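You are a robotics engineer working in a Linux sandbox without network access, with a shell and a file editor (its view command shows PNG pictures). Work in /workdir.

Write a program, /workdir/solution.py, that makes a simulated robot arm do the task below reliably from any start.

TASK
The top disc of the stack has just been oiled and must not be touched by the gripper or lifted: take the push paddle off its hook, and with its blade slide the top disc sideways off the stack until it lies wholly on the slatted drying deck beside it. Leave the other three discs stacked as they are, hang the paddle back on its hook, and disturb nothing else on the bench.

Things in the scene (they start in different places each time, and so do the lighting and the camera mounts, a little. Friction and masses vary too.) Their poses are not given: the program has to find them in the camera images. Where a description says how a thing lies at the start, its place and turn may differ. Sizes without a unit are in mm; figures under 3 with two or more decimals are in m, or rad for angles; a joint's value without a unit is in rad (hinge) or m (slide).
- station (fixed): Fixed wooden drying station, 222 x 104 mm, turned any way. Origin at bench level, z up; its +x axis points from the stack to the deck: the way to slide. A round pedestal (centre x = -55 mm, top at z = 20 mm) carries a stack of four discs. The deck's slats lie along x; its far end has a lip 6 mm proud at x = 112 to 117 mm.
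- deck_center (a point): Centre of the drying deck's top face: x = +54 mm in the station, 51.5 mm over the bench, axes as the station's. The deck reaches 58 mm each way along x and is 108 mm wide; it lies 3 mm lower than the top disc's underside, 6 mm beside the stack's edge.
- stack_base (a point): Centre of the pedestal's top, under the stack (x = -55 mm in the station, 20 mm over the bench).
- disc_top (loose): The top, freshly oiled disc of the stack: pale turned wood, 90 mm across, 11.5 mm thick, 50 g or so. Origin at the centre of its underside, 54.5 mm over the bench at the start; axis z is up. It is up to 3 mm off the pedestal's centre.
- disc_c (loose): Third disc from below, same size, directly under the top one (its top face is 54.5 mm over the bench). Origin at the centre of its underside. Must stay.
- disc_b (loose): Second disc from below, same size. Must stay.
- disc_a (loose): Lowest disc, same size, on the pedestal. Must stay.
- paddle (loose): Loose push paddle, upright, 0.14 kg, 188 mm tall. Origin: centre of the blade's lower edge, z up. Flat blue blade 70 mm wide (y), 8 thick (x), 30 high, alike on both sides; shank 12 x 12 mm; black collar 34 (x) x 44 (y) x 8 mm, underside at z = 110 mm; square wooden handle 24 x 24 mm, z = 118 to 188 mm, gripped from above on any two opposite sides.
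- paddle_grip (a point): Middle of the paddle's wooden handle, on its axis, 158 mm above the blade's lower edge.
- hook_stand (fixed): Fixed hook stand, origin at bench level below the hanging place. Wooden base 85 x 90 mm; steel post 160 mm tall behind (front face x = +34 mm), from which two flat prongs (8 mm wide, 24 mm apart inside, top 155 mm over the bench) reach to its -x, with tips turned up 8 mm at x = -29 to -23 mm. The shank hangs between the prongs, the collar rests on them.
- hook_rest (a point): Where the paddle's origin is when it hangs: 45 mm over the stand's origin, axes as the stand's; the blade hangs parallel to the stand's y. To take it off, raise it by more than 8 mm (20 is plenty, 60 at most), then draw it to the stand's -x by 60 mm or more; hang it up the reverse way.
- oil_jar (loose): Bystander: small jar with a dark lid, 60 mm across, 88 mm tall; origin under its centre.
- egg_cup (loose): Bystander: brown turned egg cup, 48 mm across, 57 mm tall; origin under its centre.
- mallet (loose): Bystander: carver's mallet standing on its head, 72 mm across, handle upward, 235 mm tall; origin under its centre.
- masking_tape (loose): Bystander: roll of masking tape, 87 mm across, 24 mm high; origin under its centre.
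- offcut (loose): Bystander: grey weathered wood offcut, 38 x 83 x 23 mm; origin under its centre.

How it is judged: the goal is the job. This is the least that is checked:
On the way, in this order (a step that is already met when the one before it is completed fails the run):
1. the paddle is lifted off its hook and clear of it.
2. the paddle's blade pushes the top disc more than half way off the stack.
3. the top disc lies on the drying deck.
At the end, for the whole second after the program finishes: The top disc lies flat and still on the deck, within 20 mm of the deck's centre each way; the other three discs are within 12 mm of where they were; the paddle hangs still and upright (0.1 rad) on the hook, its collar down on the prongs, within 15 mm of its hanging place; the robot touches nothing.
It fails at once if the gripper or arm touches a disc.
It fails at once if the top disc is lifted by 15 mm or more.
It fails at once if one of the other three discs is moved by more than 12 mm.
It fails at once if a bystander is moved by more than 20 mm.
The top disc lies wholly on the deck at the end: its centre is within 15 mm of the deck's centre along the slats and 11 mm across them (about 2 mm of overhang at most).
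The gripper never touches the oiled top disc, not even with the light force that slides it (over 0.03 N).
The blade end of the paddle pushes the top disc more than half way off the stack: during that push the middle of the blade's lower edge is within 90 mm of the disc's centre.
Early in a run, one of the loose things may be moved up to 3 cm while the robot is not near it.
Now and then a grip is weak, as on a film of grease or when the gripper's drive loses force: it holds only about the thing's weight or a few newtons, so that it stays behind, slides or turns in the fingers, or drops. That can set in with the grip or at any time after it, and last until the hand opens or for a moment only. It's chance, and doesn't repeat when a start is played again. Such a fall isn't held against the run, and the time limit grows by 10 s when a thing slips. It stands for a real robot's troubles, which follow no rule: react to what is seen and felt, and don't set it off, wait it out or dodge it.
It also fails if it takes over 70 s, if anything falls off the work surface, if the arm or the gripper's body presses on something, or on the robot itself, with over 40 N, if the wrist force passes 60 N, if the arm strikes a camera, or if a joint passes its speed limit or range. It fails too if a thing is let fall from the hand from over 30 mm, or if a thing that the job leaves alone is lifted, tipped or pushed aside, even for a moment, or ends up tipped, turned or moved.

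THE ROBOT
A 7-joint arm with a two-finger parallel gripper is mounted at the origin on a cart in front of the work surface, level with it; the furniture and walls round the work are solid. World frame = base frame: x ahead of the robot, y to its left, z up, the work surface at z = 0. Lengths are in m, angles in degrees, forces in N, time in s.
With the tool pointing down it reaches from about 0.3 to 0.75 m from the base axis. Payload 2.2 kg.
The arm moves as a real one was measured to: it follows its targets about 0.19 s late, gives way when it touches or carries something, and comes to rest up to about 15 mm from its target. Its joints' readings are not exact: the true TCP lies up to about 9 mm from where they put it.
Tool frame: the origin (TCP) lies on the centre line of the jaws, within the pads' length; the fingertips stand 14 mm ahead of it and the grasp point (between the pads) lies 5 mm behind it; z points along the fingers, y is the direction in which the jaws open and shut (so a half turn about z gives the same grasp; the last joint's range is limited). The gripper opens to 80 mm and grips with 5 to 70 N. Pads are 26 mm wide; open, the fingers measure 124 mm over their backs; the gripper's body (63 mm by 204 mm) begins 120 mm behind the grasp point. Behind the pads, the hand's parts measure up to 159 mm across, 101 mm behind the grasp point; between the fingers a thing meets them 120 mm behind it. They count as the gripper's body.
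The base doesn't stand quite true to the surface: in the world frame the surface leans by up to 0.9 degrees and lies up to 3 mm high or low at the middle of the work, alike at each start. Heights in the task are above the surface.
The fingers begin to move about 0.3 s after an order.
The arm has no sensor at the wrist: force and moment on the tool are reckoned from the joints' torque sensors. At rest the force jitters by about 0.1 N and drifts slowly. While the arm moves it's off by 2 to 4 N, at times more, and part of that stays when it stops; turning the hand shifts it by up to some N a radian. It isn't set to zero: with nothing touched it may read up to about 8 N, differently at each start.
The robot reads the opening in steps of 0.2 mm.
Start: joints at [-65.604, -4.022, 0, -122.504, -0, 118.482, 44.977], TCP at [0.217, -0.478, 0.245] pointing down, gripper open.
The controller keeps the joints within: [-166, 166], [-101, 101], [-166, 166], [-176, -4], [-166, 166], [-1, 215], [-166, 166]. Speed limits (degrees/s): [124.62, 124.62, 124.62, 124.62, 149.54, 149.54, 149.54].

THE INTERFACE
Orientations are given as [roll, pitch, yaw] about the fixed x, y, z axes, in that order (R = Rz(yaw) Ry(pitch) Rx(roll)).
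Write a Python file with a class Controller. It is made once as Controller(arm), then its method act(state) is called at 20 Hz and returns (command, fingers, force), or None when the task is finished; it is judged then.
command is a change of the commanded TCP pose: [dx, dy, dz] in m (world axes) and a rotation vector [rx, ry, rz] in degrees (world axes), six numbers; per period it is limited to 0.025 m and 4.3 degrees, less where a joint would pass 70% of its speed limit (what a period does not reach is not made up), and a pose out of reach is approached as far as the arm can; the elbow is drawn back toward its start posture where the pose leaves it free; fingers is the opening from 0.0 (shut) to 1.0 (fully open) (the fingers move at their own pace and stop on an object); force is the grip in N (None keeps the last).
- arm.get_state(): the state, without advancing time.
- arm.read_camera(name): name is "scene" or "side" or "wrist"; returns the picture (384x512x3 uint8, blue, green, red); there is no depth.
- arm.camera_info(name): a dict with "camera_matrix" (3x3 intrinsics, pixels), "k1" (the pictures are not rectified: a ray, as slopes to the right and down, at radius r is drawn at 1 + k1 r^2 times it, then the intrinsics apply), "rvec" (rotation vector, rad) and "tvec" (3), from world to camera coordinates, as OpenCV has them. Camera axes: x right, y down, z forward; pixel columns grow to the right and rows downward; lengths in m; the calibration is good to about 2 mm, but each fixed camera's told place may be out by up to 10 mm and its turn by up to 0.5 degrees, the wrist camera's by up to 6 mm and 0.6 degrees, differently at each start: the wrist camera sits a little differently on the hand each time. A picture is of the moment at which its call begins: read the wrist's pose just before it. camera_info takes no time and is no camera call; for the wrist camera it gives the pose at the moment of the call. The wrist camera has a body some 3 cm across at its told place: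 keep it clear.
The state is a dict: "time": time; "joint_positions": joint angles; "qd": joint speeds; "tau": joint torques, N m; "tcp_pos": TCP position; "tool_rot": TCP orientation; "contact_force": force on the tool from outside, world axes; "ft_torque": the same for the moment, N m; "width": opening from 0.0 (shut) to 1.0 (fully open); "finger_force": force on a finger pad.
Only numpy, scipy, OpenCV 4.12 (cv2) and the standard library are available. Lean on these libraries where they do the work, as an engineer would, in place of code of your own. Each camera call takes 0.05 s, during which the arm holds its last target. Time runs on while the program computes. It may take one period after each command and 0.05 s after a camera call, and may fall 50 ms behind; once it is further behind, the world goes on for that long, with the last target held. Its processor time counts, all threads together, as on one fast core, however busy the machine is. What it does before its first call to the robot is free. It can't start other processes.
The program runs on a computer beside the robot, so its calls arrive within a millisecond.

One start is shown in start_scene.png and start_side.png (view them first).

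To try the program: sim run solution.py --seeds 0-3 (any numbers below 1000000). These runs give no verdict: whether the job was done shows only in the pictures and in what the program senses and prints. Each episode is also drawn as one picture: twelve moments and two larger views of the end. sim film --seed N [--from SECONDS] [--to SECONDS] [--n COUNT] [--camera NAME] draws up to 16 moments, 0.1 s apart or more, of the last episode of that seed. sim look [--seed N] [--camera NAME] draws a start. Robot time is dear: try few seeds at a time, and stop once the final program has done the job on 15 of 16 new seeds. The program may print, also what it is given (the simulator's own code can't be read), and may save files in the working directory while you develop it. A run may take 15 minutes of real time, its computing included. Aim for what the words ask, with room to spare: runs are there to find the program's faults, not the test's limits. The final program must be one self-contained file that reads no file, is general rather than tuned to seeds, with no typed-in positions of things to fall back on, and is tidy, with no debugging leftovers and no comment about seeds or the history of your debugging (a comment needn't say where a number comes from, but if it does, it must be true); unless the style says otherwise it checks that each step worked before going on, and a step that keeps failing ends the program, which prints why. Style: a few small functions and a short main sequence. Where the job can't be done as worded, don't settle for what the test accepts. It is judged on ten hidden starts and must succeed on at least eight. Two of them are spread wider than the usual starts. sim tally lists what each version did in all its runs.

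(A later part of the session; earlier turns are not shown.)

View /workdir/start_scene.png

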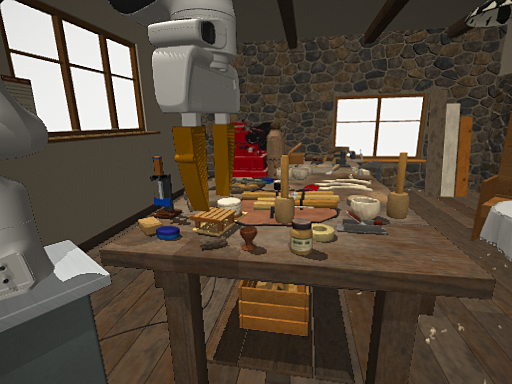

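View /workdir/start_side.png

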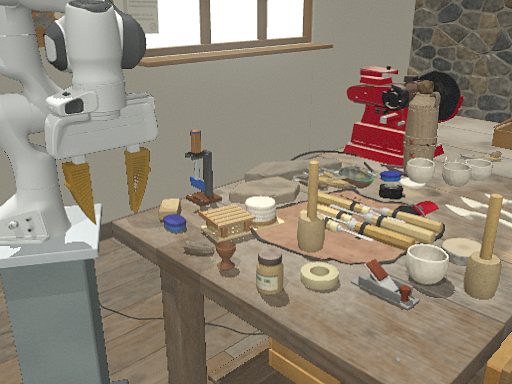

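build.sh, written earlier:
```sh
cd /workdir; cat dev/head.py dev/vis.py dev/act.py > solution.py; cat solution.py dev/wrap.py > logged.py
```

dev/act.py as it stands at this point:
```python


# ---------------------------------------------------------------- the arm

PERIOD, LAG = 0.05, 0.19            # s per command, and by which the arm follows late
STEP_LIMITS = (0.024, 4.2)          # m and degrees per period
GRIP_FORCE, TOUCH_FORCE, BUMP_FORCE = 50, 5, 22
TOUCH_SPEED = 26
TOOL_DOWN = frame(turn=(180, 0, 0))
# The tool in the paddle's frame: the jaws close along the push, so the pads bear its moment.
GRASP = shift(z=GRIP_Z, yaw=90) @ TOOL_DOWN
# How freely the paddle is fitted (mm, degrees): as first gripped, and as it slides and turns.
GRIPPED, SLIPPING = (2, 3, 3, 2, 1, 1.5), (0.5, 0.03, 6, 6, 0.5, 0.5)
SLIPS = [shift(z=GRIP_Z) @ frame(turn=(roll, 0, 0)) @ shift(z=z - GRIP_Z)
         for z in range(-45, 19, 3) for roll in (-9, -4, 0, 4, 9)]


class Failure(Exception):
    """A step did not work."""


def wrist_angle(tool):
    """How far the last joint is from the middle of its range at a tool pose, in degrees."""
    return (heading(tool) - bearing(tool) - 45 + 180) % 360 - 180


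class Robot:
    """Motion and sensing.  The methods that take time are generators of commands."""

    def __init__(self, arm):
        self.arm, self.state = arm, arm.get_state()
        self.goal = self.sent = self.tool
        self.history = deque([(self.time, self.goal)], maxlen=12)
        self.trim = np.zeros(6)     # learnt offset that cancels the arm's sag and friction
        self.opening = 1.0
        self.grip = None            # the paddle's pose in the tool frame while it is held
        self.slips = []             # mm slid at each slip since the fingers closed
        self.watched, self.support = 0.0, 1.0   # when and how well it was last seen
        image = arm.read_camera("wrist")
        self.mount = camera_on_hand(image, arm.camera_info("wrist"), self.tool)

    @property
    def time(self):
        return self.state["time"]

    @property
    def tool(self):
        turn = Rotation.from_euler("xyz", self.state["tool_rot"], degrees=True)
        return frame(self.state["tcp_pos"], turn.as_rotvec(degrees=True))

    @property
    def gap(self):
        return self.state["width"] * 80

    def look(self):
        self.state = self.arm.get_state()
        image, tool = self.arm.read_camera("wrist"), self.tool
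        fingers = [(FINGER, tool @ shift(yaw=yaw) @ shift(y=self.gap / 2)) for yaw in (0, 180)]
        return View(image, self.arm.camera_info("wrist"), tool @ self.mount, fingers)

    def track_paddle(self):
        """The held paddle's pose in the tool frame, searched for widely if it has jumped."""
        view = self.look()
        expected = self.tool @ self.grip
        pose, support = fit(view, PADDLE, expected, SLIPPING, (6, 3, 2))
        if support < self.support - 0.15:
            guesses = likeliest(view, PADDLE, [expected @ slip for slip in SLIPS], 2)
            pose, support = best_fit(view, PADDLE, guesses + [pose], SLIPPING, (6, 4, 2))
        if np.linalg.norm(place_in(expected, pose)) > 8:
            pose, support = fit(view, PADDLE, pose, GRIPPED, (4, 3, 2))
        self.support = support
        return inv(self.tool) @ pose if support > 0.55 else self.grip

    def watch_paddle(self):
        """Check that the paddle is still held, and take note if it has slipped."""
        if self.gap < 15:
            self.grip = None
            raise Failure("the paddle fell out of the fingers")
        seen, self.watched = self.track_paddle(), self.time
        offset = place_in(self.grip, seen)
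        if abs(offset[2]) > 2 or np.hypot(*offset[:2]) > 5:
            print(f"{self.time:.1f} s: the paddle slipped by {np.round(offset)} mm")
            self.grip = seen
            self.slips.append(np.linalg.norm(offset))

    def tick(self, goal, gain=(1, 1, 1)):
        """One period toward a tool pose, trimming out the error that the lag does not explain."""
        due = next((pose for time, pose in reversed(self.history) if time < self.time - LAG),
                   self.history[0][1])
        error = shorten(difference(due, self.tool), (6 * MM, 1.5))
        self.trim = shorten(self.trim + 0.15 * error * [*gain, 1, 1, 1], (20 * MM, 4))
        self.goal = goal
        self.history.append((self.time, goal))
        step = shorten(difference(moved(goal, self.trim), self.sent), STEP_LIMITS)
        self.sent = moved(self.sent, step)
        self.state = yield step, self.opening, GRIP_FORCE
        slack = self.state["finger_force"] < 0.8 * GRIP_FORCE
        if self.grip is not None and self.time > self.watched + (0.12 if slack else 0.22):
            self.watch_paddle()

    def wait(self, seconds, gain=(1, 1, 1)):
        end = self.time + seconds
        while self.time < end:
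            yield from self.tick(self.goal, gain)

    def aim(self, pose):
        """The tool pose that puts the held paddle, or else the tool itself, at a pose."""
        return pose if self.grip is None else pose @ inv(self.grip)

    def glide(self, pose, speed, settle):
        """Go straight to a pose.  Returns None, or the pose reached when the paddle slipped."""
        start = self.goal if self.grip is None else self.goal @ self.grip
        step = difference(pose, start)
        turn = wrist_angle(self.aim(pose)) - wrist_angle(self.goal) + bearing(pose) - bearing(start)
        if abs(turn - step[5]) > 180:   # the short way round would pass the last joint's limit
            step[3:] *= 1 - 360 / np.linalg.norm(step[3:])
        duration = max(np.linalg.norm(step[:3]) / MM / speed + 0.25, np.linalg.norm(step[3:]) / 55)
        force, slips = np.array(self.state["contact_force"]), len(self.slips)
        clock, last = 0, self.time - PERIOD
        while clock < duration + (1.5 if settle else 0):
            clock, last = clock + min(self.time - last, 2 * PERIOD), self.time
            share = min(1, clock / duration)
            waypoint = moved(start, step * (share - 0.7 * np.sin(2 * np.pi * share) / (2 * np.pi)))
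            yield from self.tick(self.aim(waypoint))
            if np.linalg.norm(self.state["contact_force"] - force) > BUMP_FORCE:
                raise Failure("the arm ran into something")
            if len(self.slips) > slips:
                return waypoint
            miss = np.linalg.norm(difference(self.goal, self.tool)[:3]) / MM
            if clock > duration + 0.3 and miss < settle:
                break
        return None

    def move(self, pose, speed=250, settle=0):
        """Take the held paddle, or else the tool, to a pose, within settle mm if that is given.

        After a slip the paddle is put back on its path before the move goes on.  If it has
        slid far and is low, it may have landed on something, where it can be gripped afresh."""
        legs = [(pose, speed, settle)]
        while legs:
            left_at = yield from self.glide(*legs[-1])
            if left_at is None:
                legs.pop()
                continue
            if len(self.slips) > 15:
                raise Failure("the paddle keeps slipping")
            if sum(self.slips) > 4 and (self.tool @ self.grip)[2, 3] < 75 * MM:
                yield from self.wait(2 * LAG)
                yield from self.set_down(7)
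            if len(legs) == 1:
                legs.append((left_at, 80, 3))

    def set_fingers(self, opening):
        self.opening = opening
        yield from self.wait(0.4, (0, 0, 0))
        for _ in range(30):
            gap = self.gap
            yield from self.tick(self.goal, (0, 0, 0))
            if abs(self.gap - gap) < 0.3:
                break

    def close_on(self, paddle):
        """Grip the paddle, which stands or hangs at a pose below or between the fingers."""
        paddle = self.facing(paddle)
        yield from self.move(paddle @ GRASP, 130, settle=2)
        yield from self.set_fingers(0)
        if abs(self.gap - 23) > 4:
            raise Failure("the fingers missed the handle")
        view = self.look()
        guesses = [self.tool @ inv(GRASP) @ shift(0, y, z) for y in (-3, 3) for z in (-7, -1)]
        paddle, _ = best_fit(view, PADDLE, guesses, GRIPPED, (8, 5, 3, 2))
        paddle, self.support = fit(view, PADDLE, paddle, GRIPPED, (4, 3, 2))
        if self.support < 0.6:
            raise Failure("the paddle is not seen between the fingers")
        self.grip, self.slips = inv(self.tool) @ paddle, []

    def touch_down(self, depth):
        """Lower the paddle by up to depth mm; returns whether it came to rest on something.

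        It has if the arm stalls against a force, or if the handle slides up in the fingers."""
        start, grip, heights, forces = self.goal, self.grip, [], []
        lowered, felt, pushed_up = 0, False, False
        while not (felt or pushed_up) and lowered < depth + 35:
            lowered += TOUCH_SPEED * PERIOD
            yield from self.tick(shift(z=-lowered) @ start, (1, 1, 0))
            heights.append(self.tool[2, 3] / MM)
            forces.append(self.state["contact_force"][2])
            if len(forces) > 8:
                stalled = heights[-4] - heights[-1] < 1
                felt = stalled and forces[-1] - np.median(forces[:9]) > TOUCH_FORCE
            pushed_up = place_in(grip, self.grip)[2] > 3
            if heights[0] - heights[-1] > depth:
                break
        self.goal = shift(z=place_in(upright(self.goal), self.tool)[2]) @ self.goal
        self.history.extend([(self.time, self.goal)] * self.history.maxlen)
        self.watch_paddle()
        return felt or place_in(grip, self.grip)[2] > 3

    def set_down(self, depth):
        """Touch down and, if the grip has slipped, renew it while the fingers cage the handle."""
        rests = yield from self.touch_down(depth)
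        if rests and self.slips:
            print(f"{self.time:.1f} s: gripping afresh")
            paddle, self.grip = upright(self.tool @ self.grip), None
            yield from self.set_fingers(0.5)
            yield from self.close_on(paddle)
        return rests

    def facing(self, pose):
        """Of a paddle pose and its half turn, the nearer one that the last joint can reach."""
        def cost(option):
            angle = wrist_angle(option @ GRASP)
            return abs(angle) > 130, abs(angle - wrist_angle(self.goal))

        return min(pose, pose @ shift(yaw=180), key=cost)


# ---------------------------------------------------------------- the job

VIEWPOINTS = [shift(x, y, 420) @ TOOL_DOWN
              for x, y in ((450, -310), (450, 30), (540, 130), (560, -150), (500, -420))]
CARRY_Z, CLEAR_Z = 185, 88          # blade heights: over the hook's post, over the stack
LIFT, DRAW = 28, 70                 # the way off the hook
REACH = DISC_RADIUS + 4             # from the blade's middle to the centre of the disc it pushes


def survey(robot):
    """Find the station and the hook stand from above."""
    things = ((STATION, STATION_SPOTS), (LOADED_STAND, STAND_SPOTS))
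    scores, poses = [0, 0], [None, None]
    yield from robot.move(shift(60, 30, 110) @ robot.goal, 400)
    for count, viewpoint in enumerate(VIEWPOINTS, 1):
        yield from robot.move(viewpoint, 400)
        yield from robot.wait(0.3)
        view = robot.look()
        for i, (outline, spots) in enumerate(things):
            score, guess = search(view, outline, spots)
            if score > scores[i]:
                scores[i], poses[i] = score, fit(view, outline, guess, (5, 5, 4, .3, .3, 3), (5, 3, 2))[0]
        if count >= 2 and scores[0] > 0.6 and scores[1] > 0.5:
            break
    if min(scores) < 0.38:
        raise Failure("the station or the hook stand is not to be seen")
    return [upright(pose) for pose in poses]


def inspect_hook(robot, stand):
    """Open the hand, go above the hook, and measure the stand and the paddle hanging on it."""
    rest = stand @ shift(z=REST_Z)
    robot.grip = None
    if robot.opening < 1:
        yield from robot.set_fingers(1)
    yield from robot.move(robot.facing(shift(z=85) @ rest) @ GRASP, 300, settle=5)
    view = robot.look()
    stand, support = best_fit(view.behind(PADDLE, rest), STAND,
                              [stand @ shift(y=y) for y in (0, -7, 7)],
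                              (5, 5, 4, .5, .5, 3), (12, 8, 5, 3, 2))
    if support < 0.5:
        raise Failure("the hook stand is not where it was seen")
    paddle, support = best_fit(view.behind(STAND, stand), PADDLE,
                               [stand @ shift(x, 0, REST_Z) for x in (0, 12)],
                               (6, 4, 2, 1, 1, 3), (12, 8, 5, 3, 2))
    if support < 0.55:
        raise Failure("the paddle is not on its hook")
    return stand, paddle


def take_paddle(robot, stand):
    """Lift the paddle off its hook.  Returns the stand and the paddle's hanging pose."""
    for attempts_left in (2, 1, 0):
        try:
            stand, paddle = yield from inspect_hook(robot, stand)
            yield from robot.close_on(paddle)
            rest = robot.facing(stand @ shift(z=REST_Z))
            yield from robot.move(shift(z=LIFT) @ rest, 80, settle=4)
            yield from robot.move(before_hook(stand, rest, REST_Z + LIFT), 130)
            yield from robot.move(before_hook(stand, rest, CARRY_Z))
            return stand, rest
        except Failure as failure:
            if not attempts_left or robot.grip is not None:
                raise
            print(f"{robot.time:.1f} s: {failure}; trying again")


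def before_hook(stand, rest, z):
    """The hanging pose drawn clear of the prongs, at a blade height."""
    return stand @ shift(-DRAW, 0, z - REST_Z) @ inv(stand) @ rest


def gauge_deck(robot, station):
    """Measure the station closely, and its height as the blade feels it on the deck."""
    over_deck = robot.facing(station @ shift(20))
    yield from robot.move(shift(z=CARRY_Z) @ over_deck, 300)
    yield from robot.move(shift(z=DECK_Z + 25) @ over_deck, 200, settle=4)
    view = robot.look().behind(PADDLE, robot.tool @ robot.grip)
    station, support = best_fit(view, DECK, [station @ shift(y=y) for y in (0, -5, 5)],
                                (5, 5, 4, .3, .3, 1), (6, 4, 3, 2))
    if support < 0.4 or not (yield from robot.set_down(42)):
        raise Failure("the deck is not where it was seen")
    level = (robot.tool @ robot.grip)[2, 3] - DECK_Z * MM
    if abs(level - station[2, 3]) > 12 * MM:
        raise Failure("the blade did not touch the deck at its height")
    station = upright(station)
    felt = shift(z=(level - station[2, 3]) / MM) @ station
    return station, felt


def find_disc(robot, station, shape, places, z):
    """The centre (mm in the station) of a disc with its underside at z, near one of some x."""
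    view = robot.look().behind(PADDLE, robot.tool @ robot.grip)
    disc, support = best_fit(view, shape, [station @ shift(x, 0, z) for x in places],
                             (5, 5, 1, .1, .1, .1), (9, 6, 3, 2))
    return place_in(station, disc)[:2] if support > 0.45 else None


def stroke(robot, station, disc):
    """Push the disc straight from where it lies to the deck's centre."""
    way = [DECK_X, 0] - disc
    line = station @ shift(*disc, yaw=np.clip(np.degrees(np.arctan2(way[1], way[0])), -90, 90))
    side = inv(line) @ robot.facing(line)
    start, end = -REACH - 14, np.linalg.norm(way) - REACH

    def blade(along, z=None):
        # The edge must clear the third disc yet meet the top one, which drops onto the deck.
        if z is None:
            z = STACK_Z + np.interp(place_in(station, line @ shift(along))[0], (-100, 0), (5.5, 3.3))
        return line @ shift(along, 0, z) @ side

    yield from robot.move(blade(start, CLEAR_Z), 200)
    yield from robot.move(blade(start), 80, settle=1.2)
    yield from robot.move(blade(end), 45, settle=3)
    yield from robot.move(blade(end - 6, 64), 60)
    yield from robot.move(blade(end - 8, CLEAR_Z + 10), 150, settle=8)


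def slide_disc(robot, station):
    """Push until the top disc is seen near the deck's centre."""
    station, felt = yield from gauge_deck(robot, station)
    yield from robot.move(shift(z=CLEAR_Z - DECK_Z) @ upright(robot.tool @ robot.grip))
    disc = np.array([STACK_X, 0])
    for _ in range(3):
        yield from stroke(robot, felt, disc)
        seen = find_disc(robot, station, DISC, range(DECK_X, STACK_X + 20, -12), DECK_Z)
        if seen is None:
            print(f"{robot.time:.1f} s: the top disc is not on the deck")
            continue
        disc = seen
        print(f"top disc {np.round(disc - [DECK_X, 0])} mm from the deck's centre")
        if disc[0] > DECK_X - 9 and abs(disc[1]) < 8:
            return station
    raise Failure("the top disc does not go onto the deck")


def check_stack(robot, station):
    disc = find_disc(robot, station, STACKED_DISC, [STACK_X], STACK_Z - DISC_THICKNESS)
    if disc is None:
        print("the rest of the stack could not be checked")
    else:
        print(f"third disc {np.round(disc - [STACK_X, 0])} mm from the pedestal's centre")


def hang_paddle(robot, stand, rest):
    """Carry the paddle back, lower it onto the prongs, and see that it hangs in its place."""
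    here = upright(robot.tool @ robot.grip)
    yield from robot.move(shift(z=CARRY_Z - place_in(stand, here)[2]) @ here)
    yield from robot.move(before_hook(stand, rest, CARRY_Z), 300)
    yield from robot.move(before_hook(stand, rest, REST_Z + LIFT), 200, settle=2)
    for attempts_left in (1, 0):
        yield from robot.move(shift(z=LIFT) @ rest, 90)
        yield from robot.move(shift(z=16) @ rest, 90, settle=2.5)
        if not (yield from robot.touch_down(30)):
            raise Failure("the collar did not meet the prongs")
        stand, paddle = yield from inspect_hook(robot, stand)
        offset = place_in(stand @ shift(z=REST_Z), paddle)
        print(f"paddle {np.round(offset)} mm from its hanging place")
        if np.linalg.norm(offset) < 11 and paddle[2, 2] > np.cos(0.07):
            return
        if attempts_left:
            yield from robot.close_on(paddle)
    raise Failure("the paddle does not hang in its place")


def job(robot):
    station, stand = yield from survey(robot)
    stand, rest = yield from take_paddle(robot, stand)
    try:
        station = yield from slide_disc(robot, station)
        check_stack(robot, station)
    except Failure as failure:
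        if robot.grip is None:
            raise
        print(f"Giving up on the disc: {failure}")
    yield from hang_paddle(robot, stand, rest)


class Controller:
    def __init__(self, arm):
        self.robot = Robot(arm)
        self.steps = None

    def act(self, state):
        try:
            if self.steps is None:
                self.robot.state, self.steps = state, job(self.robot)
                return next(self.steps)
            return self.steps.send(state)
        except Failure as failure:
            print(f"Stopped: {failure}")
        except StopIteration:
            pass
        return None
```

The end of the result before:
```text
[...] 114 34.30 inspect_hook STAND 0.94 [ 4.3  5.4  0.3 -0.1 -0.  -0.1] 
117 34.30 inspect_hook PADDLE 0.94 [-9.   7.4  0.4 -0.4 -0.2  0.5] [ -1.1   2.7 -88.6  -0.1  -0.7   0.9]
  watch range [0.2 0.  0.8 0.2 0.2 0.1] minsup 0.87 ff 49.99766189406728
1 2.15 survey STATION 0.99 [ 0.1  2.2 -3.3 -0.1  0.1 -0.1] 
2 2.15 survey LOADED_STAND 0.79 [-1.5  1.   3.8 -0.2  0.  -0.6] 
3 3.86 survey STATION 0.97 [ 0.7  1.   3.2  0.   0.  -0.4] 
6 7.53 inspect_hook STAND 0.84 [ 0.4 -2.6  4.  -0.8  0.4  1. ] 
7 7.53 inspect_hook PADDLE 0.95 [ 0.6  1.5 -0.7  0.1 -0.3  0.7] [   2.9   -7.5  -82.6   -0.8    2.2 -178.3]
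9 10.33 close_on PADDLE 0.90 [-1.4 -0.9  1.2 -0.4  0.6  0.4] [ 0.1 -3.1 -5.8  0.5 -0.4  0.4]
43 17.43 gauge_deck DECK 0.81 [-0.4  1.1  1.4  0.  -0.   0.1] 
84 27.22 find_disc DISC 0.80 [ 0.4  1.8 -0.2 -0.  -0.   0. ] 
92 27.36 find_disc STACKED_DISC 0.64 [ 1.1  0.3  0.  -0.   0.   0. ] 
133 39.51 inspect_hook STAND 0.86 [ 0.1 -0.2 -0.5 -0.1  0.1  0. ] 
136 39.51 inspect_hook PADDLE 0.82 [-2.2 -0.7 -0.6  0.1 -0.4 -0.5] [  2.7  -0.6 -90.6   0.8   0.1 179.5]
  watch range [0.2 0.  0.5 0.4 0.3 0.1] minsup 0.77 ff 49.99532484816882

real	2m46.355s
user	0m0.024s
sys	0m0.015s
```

```bash
cd /workdir; rm -rf data/run_17992146* data/run_17992143*; df -h . | tail -1; sim run logged.py --seeds 10-17 | grep -v -e printed -e drawn; python3 -c "
from dev.an import *
for k in range(-8,0): summary(load(k))" | grep -e 'watch range' -e gauge -e close_on
```

```text
/dev/vda        252G  2.9G   79G   4% /
seed 10: ran (38.08 s, 1.12 s of it while the program computed)
  peaks (forces smoothed over 0.04 s; joint_speed as a share of its limit): {'wrist_N': 4.93, 'joint_speed': 0.64}
    data/run_1799215063812.pkl
    top disc [-5.  0.] mm from the deck's centre
    third disc [1. 2.] mm from the pedestal's centre
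    paddle [-0. -3.  1.] mm from its hanging place
seed 11: ran (35.78 s, 1.08 s of it while the program computed)
  peaks (forces smoothed over 0.04 s; joint_speed as a share of its limit): {'wrist_N': 6.01, 'joint_speed': 0.62}
    data/run_1799215063805.pkl
    top disc [ 2. -4.] mm from the deck's centre
    third disc [-4. -2.] mm from the pedestal's centre
    paddle [ 2. -1.  1.] mm from its hanging place
seed 12: ran (37.58 s, 1.18 s of it while the program computed)
  peaks (forces smoothed over 0.04 s; joint_speed as a share of its limit): {'wrist_N': 6.84, 'joint_speed': 0.61}
    data/run_1799215064030.pkl
    top disc [-2. -1.] mm from the deck's centre
    third disc [-1. -1.] mm from the pedestal's centre
    paddle [-0. -1.  0.] mm from its hanging place
seed 13: ran (39.41 s, 1.21 s of it while the program computed)
  peaks (forces smoothed over 0.04 s; joint_speed as a share of its limit): {'wrist_N': 6.42, 'joint_speed': 0.47}
    data/run_1799215063892.pkl
    top disc [ 1. -1.] mm from the deck's centre
    the rest of the stack could not be checked
    paddle [-1. -2.  0.] mm from its hanging place
seed 14: ran (42.4 s, 1.1 s of it while the program computed)
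  peaks (forces smoothed over 0.04 s; joint_speed as a share of its limit): {'wrist_N': 4.36, 'joint_speed': 0.5}
    data/run_1799215144201.pkl
    top disc [ 2. -2.] mm from the deck's centre
    third disc [1. 1.] mm from the pedestal's centre
    paddle [-2. -1. -0.] mm from its hanging place
seed 15: ran (37.05 s, 1.15 s of it while the program computed)
  peaks (forces smoothed over 0.04 s; joint_speed as a share of its limit): {'wrist_N': 14.14, 'joint_speed': 0.38}
    data/run_1799215144992.pkl
    top disc [ 1. -2.] mm from the deck's centre
    third disc [-4. -0.] mm from the pedestal's centre
    paddle [-1. -3.  0.] mm from its hanging place
seed 16: ran (42.42 s, 1.07 s of it while the program computed)
  peaks (forces smoothed over 0.04 s; joint_speed as a share of its limit): {'wrist_N': 6.03, 'joint_speed': 0.48}
    data/run_1799215161679.pkl
    top disc [ 2. -3.] mm from the deck's centre
    third disc [1. 1.] mm from the pedestal's centre
    paddle [ 1. -1. -0.] mm from its hanging place
seed 17: ran (36.77 s, 1.07 s of it while the program computed)
  peaks (forces smoothed over 0.04 s; joint_speed as a share of its limit): {'wrist_N': 4.57, 'joint_speed': 0.5}
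    data/run_1799215195212.pkl
    top disc [ 1. -1.] mm from the deck's centre
    third disc [ 1. -0.] mm from the pedestal's centre
    paddle [ 2. -1.  1.] mm from its hanging place
8 run
9 9.35 close_on PADDLE 0.94 [ 1.5  5.3  4.7  0.7 -0.5  0.7] [ 0.2  0.4 -2.3  0.8 -0.5  0.6]
35 14.14 gauge_deck DECK 0.73 [-0.5  5.2  6.7 -0.1  0.   0.3] 
  watch range [0.1 0.  0.5 0.3 0.2 0.1] minsup 0.83 ff 49.99654051018297
11 9.32 close_on PADDLE 0.86 [ 1.4 -1.2 -2.  -0.2 -0.3  0.2] [-0.  -2.  -3.   0.3  0.1  0.2]
38 14.61 gauge_deck DECK 0.96 [-2.1  5.1  1.2 -0.  -0.   0.1] 
  watch range [0.1 0.  0.3 0.3 0.1 0.1] minsup 0.78 ff 49.9985794491522
9 10.07 close_on PADDLE 0.84 [-0.6 -0.9  2.6 -0.8  0.2 -0.1] [-0.  -4.1 -4.5  0.8 -0.3 -0.1]
41 16.48 gauge_deck DECK 0.91 [-2.2  2.5 -1.1 -0.   0.   0. ] 
  watch range [0.2 0.  0.5 0.4 0.2 0.2] minsup 0.84 ff 49.998426196270884
11 9.62 close_on PADDLE 0.93 [ 1.1 -1.6 -0.5 -0.  -0.1  0.2] [-0.  -1.2 -1.6  0.   0.   0.2]
36 14.90 gauge_deck DECK 0.84 [ 1.   4.7  3.2 -0.   0.   0.2] 
  watch range [0.1 0.  0.3 0.4 0.2 0.1] minsup 0.84 ff 49.99806931518492
9 10.24 close_on PADDLE 0.80 [-0.4 -1.5  1.9 -0.5  0.1  0.6] [ 0.1 -2.7 -5.1  0.5 -0.   0.6]
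45 17.89 gauge_deck DECK 0.86 [-0.2 -1.8 -0.9  0.  -0.   0.5] 
  watch range [0.2 0.  0.8 0.5 0.4 0.2] minsup 0.71 ff 49.99859402546463
12 10.02 close_on PADDLE 0.78 [-4.3  5.8  1.3  1.   1.1  0.1] [-0.7 -0.7  0.3 -1.4 -0.2  0.1]
39 15.92 gauge_deck DECK 0.62 [-1.3  4.2 -0.3 -0.   0.  -0.2] 
  watch range [0.3 0.  0.5 0.9 0.4 0.2] minsup 0.69 ff 49.99699840131598
11 10.78 close_on PADDLE 0.94 [ 0.9  3.  -1.4 -0.5  0.7  0.3] [-0.1 -2.  -2.4  0.8 -0.3  0.3]
48 19.17 gauge_deck DECK 0.68 [ 1.4 -2.8  2.2 -0.  -0.  -0.3] 
  watch range [0.2 0.  0.5 0.3 0.2 0.2] minsup 0.86 ff 49.99319263525081
12 9.36 close_on PADDLE 0.96 [ 0.6 -0.7  0.9  0.5 -0.4  0.2] [-0.2  1.2 -0.1  0.5 -0.3  0.2]
38 14.94 gauge_deck DECK 0.78 [ 1.5 -0.5  3.4 -0.  -0.  -0.1] 
  watch range [0.1 0.  0.5 0.3 0.2 0.1] minsup 0.81 ff 49.99825128428711
```

```bash
cd /workdir; python3 -c "
from dev.an import *
L=load('144992'); F=np.array([k['st']['contact_force'] for k in L['ticks']]); d=np.linalg.norm(F[4:]-F[:-4],axis=1)
for i in np.argsort(-d)[:6]: print(L['ticks'][i+4]['st']['time'],d[i],L['ticks'][i+4]['where'])
t=L['ticks'][d.argmax()+4]['st']['time']; ticks(L,t-1,t+1.5,2); fits(L,False)
ks=[k for k,f in enumerate(L['fits']) if f['by'] in('inspect_hook','close_on') and f['name']=='PADDLE']
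sheet(L,[ks[0],ks[3]]+[k for k,f in enumerate(L['fits']) if f['name']=='STACKED_DISC'],3,(100,320,160,400),3);a=cv2.imread('m0.png')
L=load('063812'); fits(L,False); sheet(L,[[k for k,f in enumerate(L['fits']) if f['name']==n][0] for n in('DECK','DISC','STACKED_DISC')],3,(100,320,160,400),3);b=cv2.imread('m0.png')
cv2.imwrite('m0.png',np.vstack([a,b]))
"
```

View /workdir/m0.png

```text
30.6 15.181753691530341 ['job:704', 'hang_paddle:681', 'move:452', 'glide:435', 'tick:407']
30.65 14.586423936648744 ['job:704', 'hang_paddle:681', 'move:452', 'glide:435', 'tick:407']
30.55 12.539750581306015 ['job:704', 'hang_paddle:681', 'move:452', 'glide:435', 'tick:407']
30.5 12.116441291653118 ['job:704', 'hang_paddle:681', 'move:452', 'glide:435', 'tick:407']
30.05 11.537781974871498 ['job:704', 'hang_paddle:680', 'move:452', 'glide:435', 'tick:407']
29.9 10.836505062319432 ['job:704', 'hang_paddle:680', 'move:452', 'glide:435', 'tick:407']
29.65 ['move:452', 'glide:435'] [ 431.4 -382.6  217.9] [-22.4 -15.    0.4   0.   -0.4   1.1] trim [1.1 5.  7.1] F [-2.7 -1.7 -0.7] 21.8 50.0
29.80 ['move:452', 'glide:435'] [ 441.3 -371.1  217.8] [-25.  -12.9   0.4   0.1  -0.5   1.2] trim [2.9 5.1 7. ] F [ 0.4 -1.3 -0.1] 21.8 50.0
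29.90 ['move:452', 'glide:435'] [ 448.  -363.5  218. ] [-24.2  -9.7   0.7   0.1  -0.6   1. ] trim [4.5 4.6 6.9] F [-10.5  -9.    1.1] 22.0 50.0
30.05 ['move:452', 'glide:435'] [ 448.5 -363.3  218.1] [-28.5 -13.1   0.8  -0.4   0.    0.3] trim [6.2 5.1 6.9] F [-10.1  -5.8   1.8] 21.8 50.0
30.15 ['move:452', 'glide:435'] [ 449.1 -363.1  218.1] [-29.3 -13.9   0.8  -0.4   0.3  -0. ] trim [7.9 5.8 6.8] F [-11.9  -6.5   1.6] 22.0 50.0
30.30 ['move:452', 'glide:435'] [ 449.9 -362.9  218.2] [-28.4 -13.8   2.7  -0.5   1.   -0.3] trim [9.5 6.5 6.8] F [-12.4  -6.    2.7] 22.0 50.0
30.40 ['move:452', 'glide:435'] [ 450.3 -362.9  218.1] [-28.1 -13.8   7.3  -0.5   1.2  -0.4] trim [11.1  7.3  6.7] F [-13.7  -6.7   3.4] 22.0 50.0
30.55 ['move:452', 'glide:435'] [ 466.8 -350.3  217.5] [-11.6  -1.2  11.9   0.2   0.1  -0. ] trim [12.8  7.7  6.3] F [-1.2 -1.6 -0.7] 21.8 50.0
30.65 ['move:452', 'glide:435'] [ 477.8 -341.7  215.1] [-0.5  7.4  9.8  0.3 -0.5  0.4] trim [13.4  6.6  5.3] F [-0.6 -1.3  0.1] 21.8 50.0
30.80 ['move:452', 'glide:435'] [ 483.  -338.2  208.6] [ 4.6 10.9  3.2  0.4 -0.5  0.5] trim [12.8  5.   4.7] F [-1.3 -0.2 -0.1] 21.8 50.0
30.90 ['move:452', 'glide:435'] [ 483.  -338.5  205.5] [ 4.6 10.6  0.2  0.5 -0.4  0.5] trim [12.1  3.4  4.5] F [-0.3 -0.5  0.3] 21.8 50.0
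31.05 ['move:452', 'glide:435'] [ 483.1 -339.3  204.1] [ 4.7  9.9 -1.2  0.6 -0.3  0.3] trim [11.3  1.7  4.7] F [-0.9  0.4  0.4] 21.8 50.0
31.15 ['move:452', 'glide:435'] [ 483.2 -340.1  204.5] [ 4.8  9.  -0.9  0.5 -0.3  0.2] trim [10.5  0.1  4.9] F [-1.1  1.1 -0. ] 21.8 50.0
31.30 ['move:452', 'glide:435'] [ 482.9 -341.7  205.2] [ 4.5  7.4 -0.1  0.5 -0.4 -0. ] trim [ 9.6 -1.4  4.9] F [-0.5  1.3  0.1] 21.8 50.0
31.40 ['move:452', 'glide:435'] [ 482.6 -342.6  205.5] [ 4.2  6.6  0.2  0.5 -0.4 -0.1] trim [ 8.6 -2.9  4.9] F [-0.1  1.4  0.2] 21.8 50.0
31.55 ['move:452', 'glide:435'] [ 482.  -343.9  205.6] [ 3.6  5.3  0.3  0.4 -0.4 -0.2] trim [ 7.6 -4.4  4.8] F [-0.6  1.   0.4] 21.8 50.0
31.65 ['move:452', 'glide:435'] [ 481.6 -344.6  205.5] [ 3.3  4.6  0.2  0.4 -0.4 -0.3] trim [ 6.6 -5.8  4.8] F [-0.4  1.1 -0.4] 21.8 50.0
31.80 ['move:452', 'glide:435'] [ 481.1 -345.7  205.4] [ 2.7  3.4  0.   0.4 -0.4 -0.4] trim [ 5.8 -6.9  4.7] F [-1.   1.5  0.7] 21.8 50.0
31.90 ['move:452', 'glide:435'] [ 480.7 -346.4  205.2] [ 2.4  2.8 -0.1  0.4 -0.4 -0.5] trim [ 5.  -7.8  4.7] F [-0.8  1.2  0.8] 21.8 50.0
32.05 ['hang_paddle:682', 'touch_down:496'] [ 480.1 -347.5  205.1] [ 1.8  1.7  1.1  0.4 -0.4 -0.5] trim [ 4.5 -8.4  4.8] F [-0.2  1.2  0.4] 21.8 50.0
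1 2.15 survey STATION 0.89 [-1.4  1.  -2.7 -0.1  0.   1.8] 
2 2.15 survey LOADED_STAND 0.79 [-2.   0.4  2.2 -0.3  0.2  1. ] 
3 3.86 survey STATION 0.95 [-0.4  1.8  2.1 -0.1  0.1  2.2] 
4 7.29 inspect_hook STAND 0.88 [ 5.9  3.5  2.4 -0.6 -0.1  0.2] 
7 7.29 inspect_hook PADDLE 0.93 [-0.2  0.4  0.8 -0.  -0.2  0.2] [  -6.2   -6.   -83.6    0.1    1.1 -179.8]
12 10.02 close_on PADDLE 0.78 [-4.3  5.8  1.3  1.   1.1  0.1] [-0.7 -0.7  0.3 -1.4 -0.2  0.1]
39 15.92 gauge_deck DECK 0.62 [-1.3  4.2 -0.3 -0.   0.  -0.2] 
78 25.39 find_disc DISC 0.94 [-2.2  0.9 -0.1 -0.  -0.  -0. ] 
86 25.55 find_disc STACKED_DISC 0.85 [ 2.7  3.3 -0.  -0.  -0.  -0. ] 
121 35.55 inspect_hook STAND 0.89 [ 4.3 -5.9  0.6 -0.3  0.  -0. ] 
122 35.55 inspect_hook PADDLE 0.93 [ 0.8 -2.7  0.2  0.6 -0.   0.1] [ -1.2   5.6 -87.9   0.7  -0.2 180. ]
1 2.15 survey STATION 0.82 [ 1.6  0.9  1.5  0.   0.  -2.7] 
2 2.15 survey LOADED_STAND 0.71 [ 0.1 -6.1  3.9 -0.5  0.1  1.2] 
3 3.86 survey STATION 0.82 [ 1.3  2.   3.9 -0.2  0.  -2.5] 
4 3.86 survey LOADED_STAND 0.83 [-0.2 -1.8 -0.4 -0.4 -0.2  0.5] 
7 5.89 inspect_hook STAND 0.77 [ 7.6 -3.4  2.5 -0.7 -0.6  0.7] 
8 5.89 inspect_hook PADDLE 0.95 [-0.5  1.   0.4 -0.1 -0.3  0.8] [  -0.4   -6.6  -78.4   -0.1    1.5 -176.7]
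11 9.32 close_on PADDLE 0.86 [ 1.4 -1.2 -2.  -0.2 -0.3  0.2] [-0.  -2.  -3.   0.3  0.1  0.2]
38 14.61 gauge_deck DECK 0.96 [-2.1  5.1  1.2 -0.  -0.   0.1] 
85 25.88 find_disc DISC 0.93 [-0.2 -7.4  0.  -0.   0.  -0. ] 
92 26.05 find_disc STACKED_DISC 0.72 [ 1.5 -0.9 -0.1 -0.   0.   0. ] 
129 36.60 inspect_hook STAND 0.86 [ 4.8 -5.8  0.9 -0.4 -0.3 -0.1] 
131 36.60 inspect_hook PADDLE 0.92 [-7.6 -9.9  0.8  0.4 -0.1  0. ] [  -0.2    1.5  -88.1   -0.7    0.5 -180. ]
```

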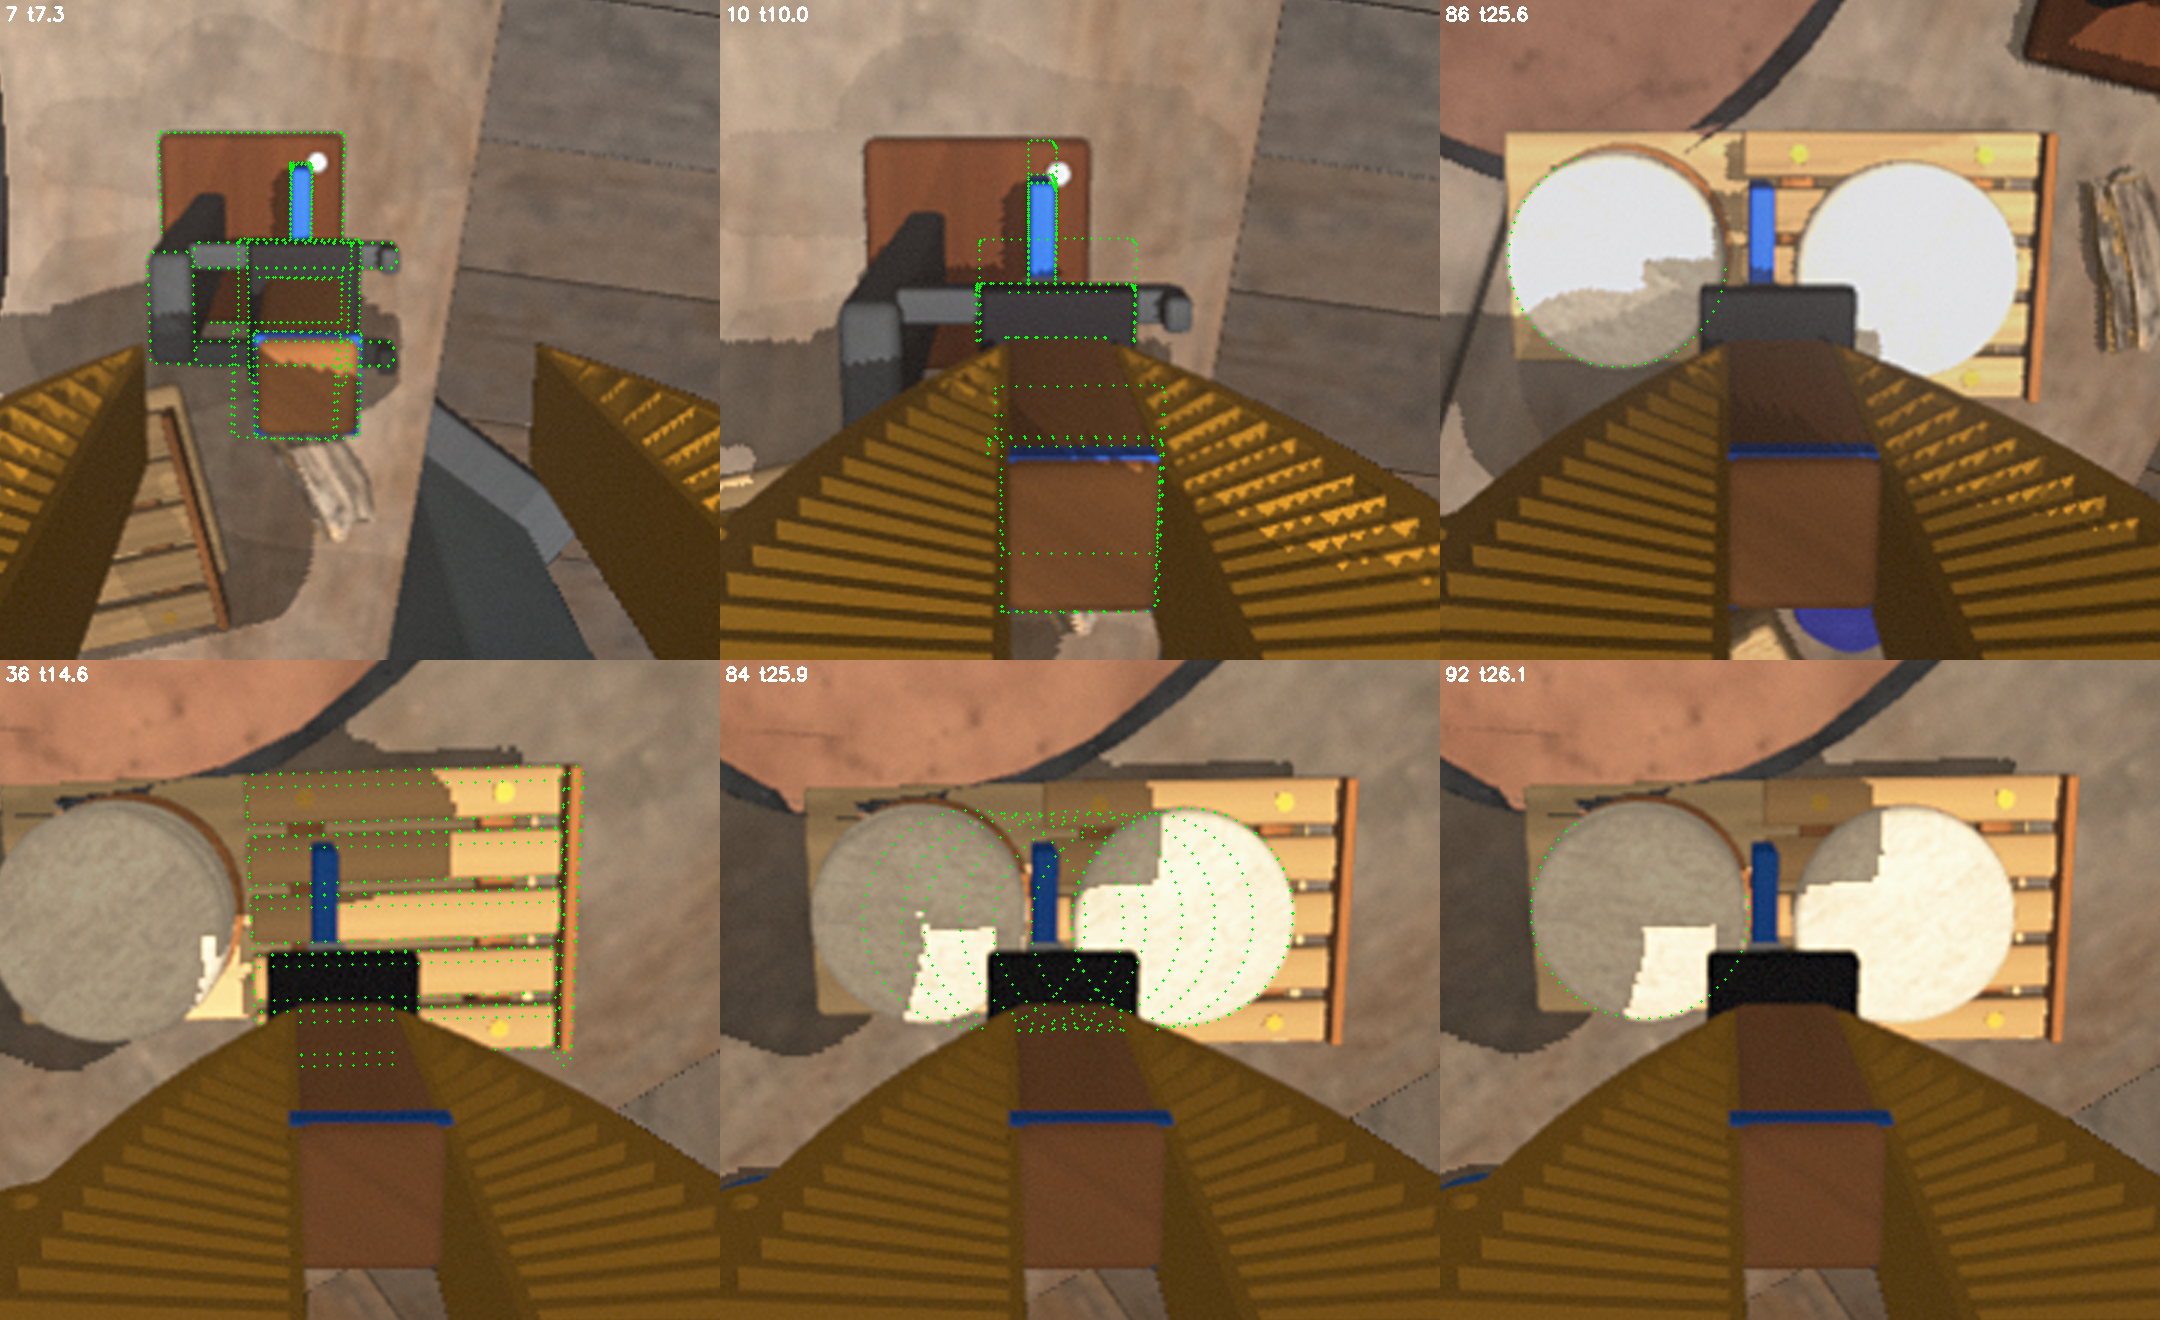

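```bash
cd /workdir; cat > dev/t5.py <<'E'
from dev.an import *
import time
for r in range(len(glob.glob('data/run_*'))):
    L=load(r); F=L['fits']; k=[k for k,f in enumerate(F) if f['name']=='PADDLE' and f['by'] in('take_paddle','close_on')][0]; f=F[k]
    far=max([g for g in F[:k] if g['name']=='PADDLE' and g['t']<f['t']-2],key=lambda g:g['sup'])
    D=lambda p:difference(GRASP@inv(f['tool'])@p@shift(z=GRIP_Z),shift(z=GRIP_Z))*U
    w=far['pose']; w=w if abs(D(w)[5])<90 else w@shift(yaw=180); v=view(L,f)
    old=[g for g in F if g['n']==f['n']][-1]
    c=f['tool']@inv(GRASP); t=time.time()
    G=[c@shift(0,y,z) for y in np.arange(-7.5,8,1.5) for z in range(-12,7,3)]
    p,s=best_fit(v,PADDLE,likeliest(v,PADDLE,G,5),GRIPPED,(6,4,2)); p,s=fit(v,PADDLE,p,GRIPPED,(4,3,2))
    print(r,'far',D(w)[1:4],'old',D(old['pose'])[1:4],'%.2f'%old['sup'],'new',D(p)[1:4],'%.2f'%s,'%.2f s'%(time.time()-t))
E
OMP_NUM_THREADS=1 python3 -m dev.t5
```

```text
0 far [ 0.3 -3.5  0.4] old [1.4 3.  0.1] 0.80 new [1.2 1.  1.1] 0.84 0.25 s
1 far [-1.1 -1.9  0.1] old [-2.8 -3.8  0.5] 0.87 new [-2.8 -3.7  0.5] 0.87 0.25 s
2 far [1.  0.7 0. ] old [-2.7 -4.9  1.1] 0.88 new [-2.6 -4.5  1. ] 0.89 0.26 s
3 far [ 0.1 -2.2  0. ] old [ 0.9 -4.5  0.4] 0.97 new [ 1.  -4.2  0.3] 0.97 0.24 s
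4 far [-0.7 -1.9 -0. ] old [-3.  -5.6  0.5] 0.89 new [-3.1 -5.7  0.5] 0.89 0.24 s
5 far [0.1 0.  0.1] old [ 0.9 -0.8  0.6] 0.88 new [ 1.1 -0.3  0.5] 0.88 0.24 s
6 far [-0.  -0.6  0. ] old [-2.1 -3.4  0.4] 0.85 new [-2.1 -3.3  0.4] 0.85 0.24 s
7 far [-1.6 -1.9  0. ] old [-3.9 -4.1  0.8] 0.84 new [-3.9 -3.9  0.7] 0.85 0.24 s
8 far [ 0.6 -0.2  0. ] old [-1.2 -1.6  0.1] 0.92 new [-1.2 -1.5  0.1] 0.92 0.25 s
9 far [-0.3 -2.1  0.1] old [-2.5 -4.7  0.5] 0.80 new [-2.5 -4.5  0.4] 0.84 0.25 s
10 far [-2.5 -1.9  0.1] old [-0.7  0.3 -1.5] 0.78 new [-2.8 -4.9  0.4] 0.79 0.26 s
11 far [0.2 0.1 0. ] old [-2.3 -3.2  1. ] 0.93 new [-2.3 -3.2  1. ] 0.92 0.28 s
12 far [0.4 0.6 0. ] old [ 1.2 -0.1  0.5] 0.96 new [ 1.2 -0.   0.5] 0.95 0.26 s
```

```bash
cd /workdir; python3 - <<'E'
from dev.ed import *
s=open('dev/act.py').read()
s=rep(s,'''        guesses = [self.tool @ inv(GRASP) @ shift(0, y, z) for y in (-3, 3) for z in (-7, -1)]
        paddle, _ = best_fit(view, PADDLE, guesses, GRIPPED, (8, 5, 3, 2))
''','''        guesses = likeliest(view, PADDLE, [self.tool @ inv(GRASP) @ seat for seat in SEATS], 5)
        paddle, _ = best_fit(view, PADDLE, guesses, GRIPPED, (6, 4, 2))
''')
s=rep(s,"(2, 3, 3, 2, 1, 1.5)","(2, 3, 3, 1, 1, 1.5)")
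s=rep(s,"SLIPS = [","SEATS = [shift(0, y, z) for y in np.arange(-7.5, 8, 1.5) for z in range(-12, 7, 3)]\nSLIPS = [")
s=rep(s,"def glide(self, pose, speed, settle):","def glide(self, pose, speed, settle, bump):")
s=rep(s,"- force) > BUMP_FORCE","- force) > bump")
s=rep(s,'raise Failure("the arm ran into something")','raise Bump("the arm ran into something")')
s=rep(s,"def wrist_angle",'class Bump(Failure):\n    """A move met more force than it should."""\n\n\ndef wrist_angle')
s=rep(s,"speed=250, settle=0):","speed=250, settle=0, bump=BUMP_FORCE):")
s=rep(s,"self.glide(*legs[-1])","self.glide(*legs[-1], bump)")
s=rep(s,"blade(end), 45, settle=3","blade(end), 45, settle=2")
s=rep(s,"before_hook(stand, rest, REST_Z + LIFT), 130)","before_hook(stand, rest, REST_Z + LIFT), 80)")
s=between(s,"def before_hook","def gauge_deck",'''def before_hook(stand, rest, z, drawn=DRAW):
    """The hanging pose drawn away from the post, at a blade height."""
    return stand @ shift(-drawn, 0, z - REST_Z) @ inv(stand) @ rest


''')
s=between(s,"def hang_paddle","        if not (yield from robot.touch_down(30",'''def thread_shank(robot, stand, rest):
    """Bring the shank slowly in between the prongs, backing out if it catches on a tip."""
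    for _ in range(3):
        yield from robot.move(before_hook(stand, rest, REST_Z + LIFT), 200, settle=4)
        try:
            yield from robot.move(before_hook(stand, rest, REST_Z + LIFT, 44), 60, settle=1.5)
            yield from robot.move(shift(z=LIFT) @ rest, 45, settle=4, bump=9)
            return
        except Bump:
            print(f"{robot.time:.1f} s: the shank caught on the hook")
    raise Failure("the shank does not go between the prongs")


def hang_paddle(robot, stand, rest):
    """Carry the paddle back, lower it onto the prongs, and see that it hangs in its place."""
    here = upright(robot.tool @ robot.grip)
    yield from robot.move(shift(z=CARRY_Z - place_in(stand, here)[2]) @ here)
    yield from robot.move(before_hook(stand, rest, CARRY_Z), 300)
    yield from thread_shank(robot, stand, rest)
    for attempts_left in (1, 0):
        yield from robot.move(shift(z=14) @ rest, 60, settle=2.5)
''')
open('dev/act.py','w').write(s)
E
cat > dev/inj.py <<'E'

class Controller(Controller):
    """Development only: slackens the fingers once."""
    t0=None; over=False; k=0
    def act(s,st):
        out=super().act(st); r=s.robot
        if out is None or s.over: return out
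        w=' '.join(s.where()); z=(r.tool@r.grip)[2,3]*1e3 if r.grip is not None else None
        if s.t0 is None and z is not None and eval(WHEN): 
            s.k+=1
            if s.k>DELAY: s.t0=st['time']; s.k=0; print('INJECT',s.t0)
        if s.t0 is not None:
            s.k+=1
            if r.opening>0 or s.k>TICKS: s.over=True; return out
            return out[0],GAP/80,out[2]
        return out
E
sh dev/build.sh
mk(){ (cat logged.py dev/inj.py; echo "WHEN,DELAY,TICKS,GAP=$2") > inj_$1.py; }
mk a "'True',0,999,24.2"
mk b "'\"stroke\" in w and z<64',35,999,24.2"
mk c "'\"gauge_deck\" in w and z>170',8,2,24.2"
mk d "'\"gauge_deck\" in w and z>170',8,999,23.7"
i=18; for n in a b c d; do sim run inj_$n.py --seeds $i > o_$n.txt & i=$((i+1)); done; wait; cat o_?.txt
```

```text
seed 18: ran (17.79 s, 0.99 s of it while the program computed)
  peaks (forces smoothed over 0.04 s; joint_speed as a share of its limit): {'wrist_N': 2.6, 'joint_speed': 0.46}
  printed:
    data/run_1799215386064.pkl
    INJECT 9.0583
    9.8 s: the paddle slipped by [ 1.  1. -6.] mm
    9.9 s: the paddle slipped by [-0. -2. -9.] mm
    10.1 s: the paddle slipped by [-2. -1. -5.] mm
    10.2 s: the paddle slipped by [ 1. -0. -4.] mm
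    10.7 s: the paddle slipped by [ 1.  1. -2.] mm
    11.0 s: the paddle slipped by [ 1.  3. -3.] mm
    11.4 s: the paddle slipped by [0. 1. 2.] mm
    11.7 s: the paddle slipped by [-3. -5.  1.] mm
    12.9 s: the paddle slipped by [2. 4. 3.] mm
    13.2 s: the paddle slipped by [-2. -4.  4.] mm
    14.0 s: the paddle slipped by [ 2.  1. -4.] mm
    14.1 s: the paddle slipped by [ 1.  2. -3.] mm
    14.7 s: the paddle slipped by [0. 1. 3.] mm
    14.8 s: the paddle slipped by [-3. -3.  2.] mm
    15.3 s: the paddle slipped by [ 1. -3. -2.] mm
    16.0 s: the paddle slipped by [ 2.  5. -0.] mm
    16.4 s: the paddle slipped by [-1. -0.  2.] mm
    Stopped: the paddle keeps slipping
seed 18 drawn, picture: /workdir/pics/film_36_18.png
1 run
seed 19: ran (46.83 s, 1.83 s of it while the program computed)
  peaks (forces smoothed over 0.04 s; joint_speed as a share of its limit): {'wrist_N': 9.09, 'joint_speed': 0.42}
  printed:
    data/run_1799215386072.pkl
    INJECT 22.6583
    23.5 s: the paddle slipped by [-3.  1. -2.] mm
    24.9 s: the paddle slipped by [ 1. -1. -2.] mm
    26.5 s: gripping afresh
    top disc [2. 0.] mm from the deck's centre
    third disc [0. 1.] mm from the pedestal's centre
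    paddle [ 0. -3. -0.] mm from its hanging place
seed 19 drawn, picture: /workdir/pics/film_35_19.png
1 run
seed 20: ran (46.63 s, 1.82 s of it while the program computed)
  peaks (forces smoothed over 0.04 s; joint_speed as a share of its limit): {'wrist_N': 6.39, 'joint_speed': 0.43}
  printed:
    data/run_1799215386098.pkl
    INJECT 14.4417
    14.9 s: the paddle slipped by [ -2.   1. -46.] mm
    20.5 s: gripping afresh
    top disc [ 0. -2.] mm from the deck's centre
    third disc [ 6. -2.] mm from the pedestal's centre
    paddle [ 3. -2. -1.] mm from its hanging place
seed 20 drawn, picture: /workdir/pics/film_33_20.png
1 run
seed 21: ran (46.07 s, 1.47 s of it while the program computed)
  peaks (forces smoothed over 0.04 s; joint_speed as a share of its limit): {'wrist_N': 6.73, 'joint_speed': 0.62}
  printed:
    data/run_1799215386252.pkl
    10.9 s: the paddle slipped by [ 0. -0. -2.] mm
    INJECT 15.225
    20.6 s: gripping afresh
    top disc [ 1. -3.] mm from the deck's centre
    third disc [ 3. -2.] mm from the pedestal's centre
    paddle [ 6. -1.  0.] mm from its hanging place
seed 21 drawn, picture: /workdir/pics/film_34_21.png
1 run
```

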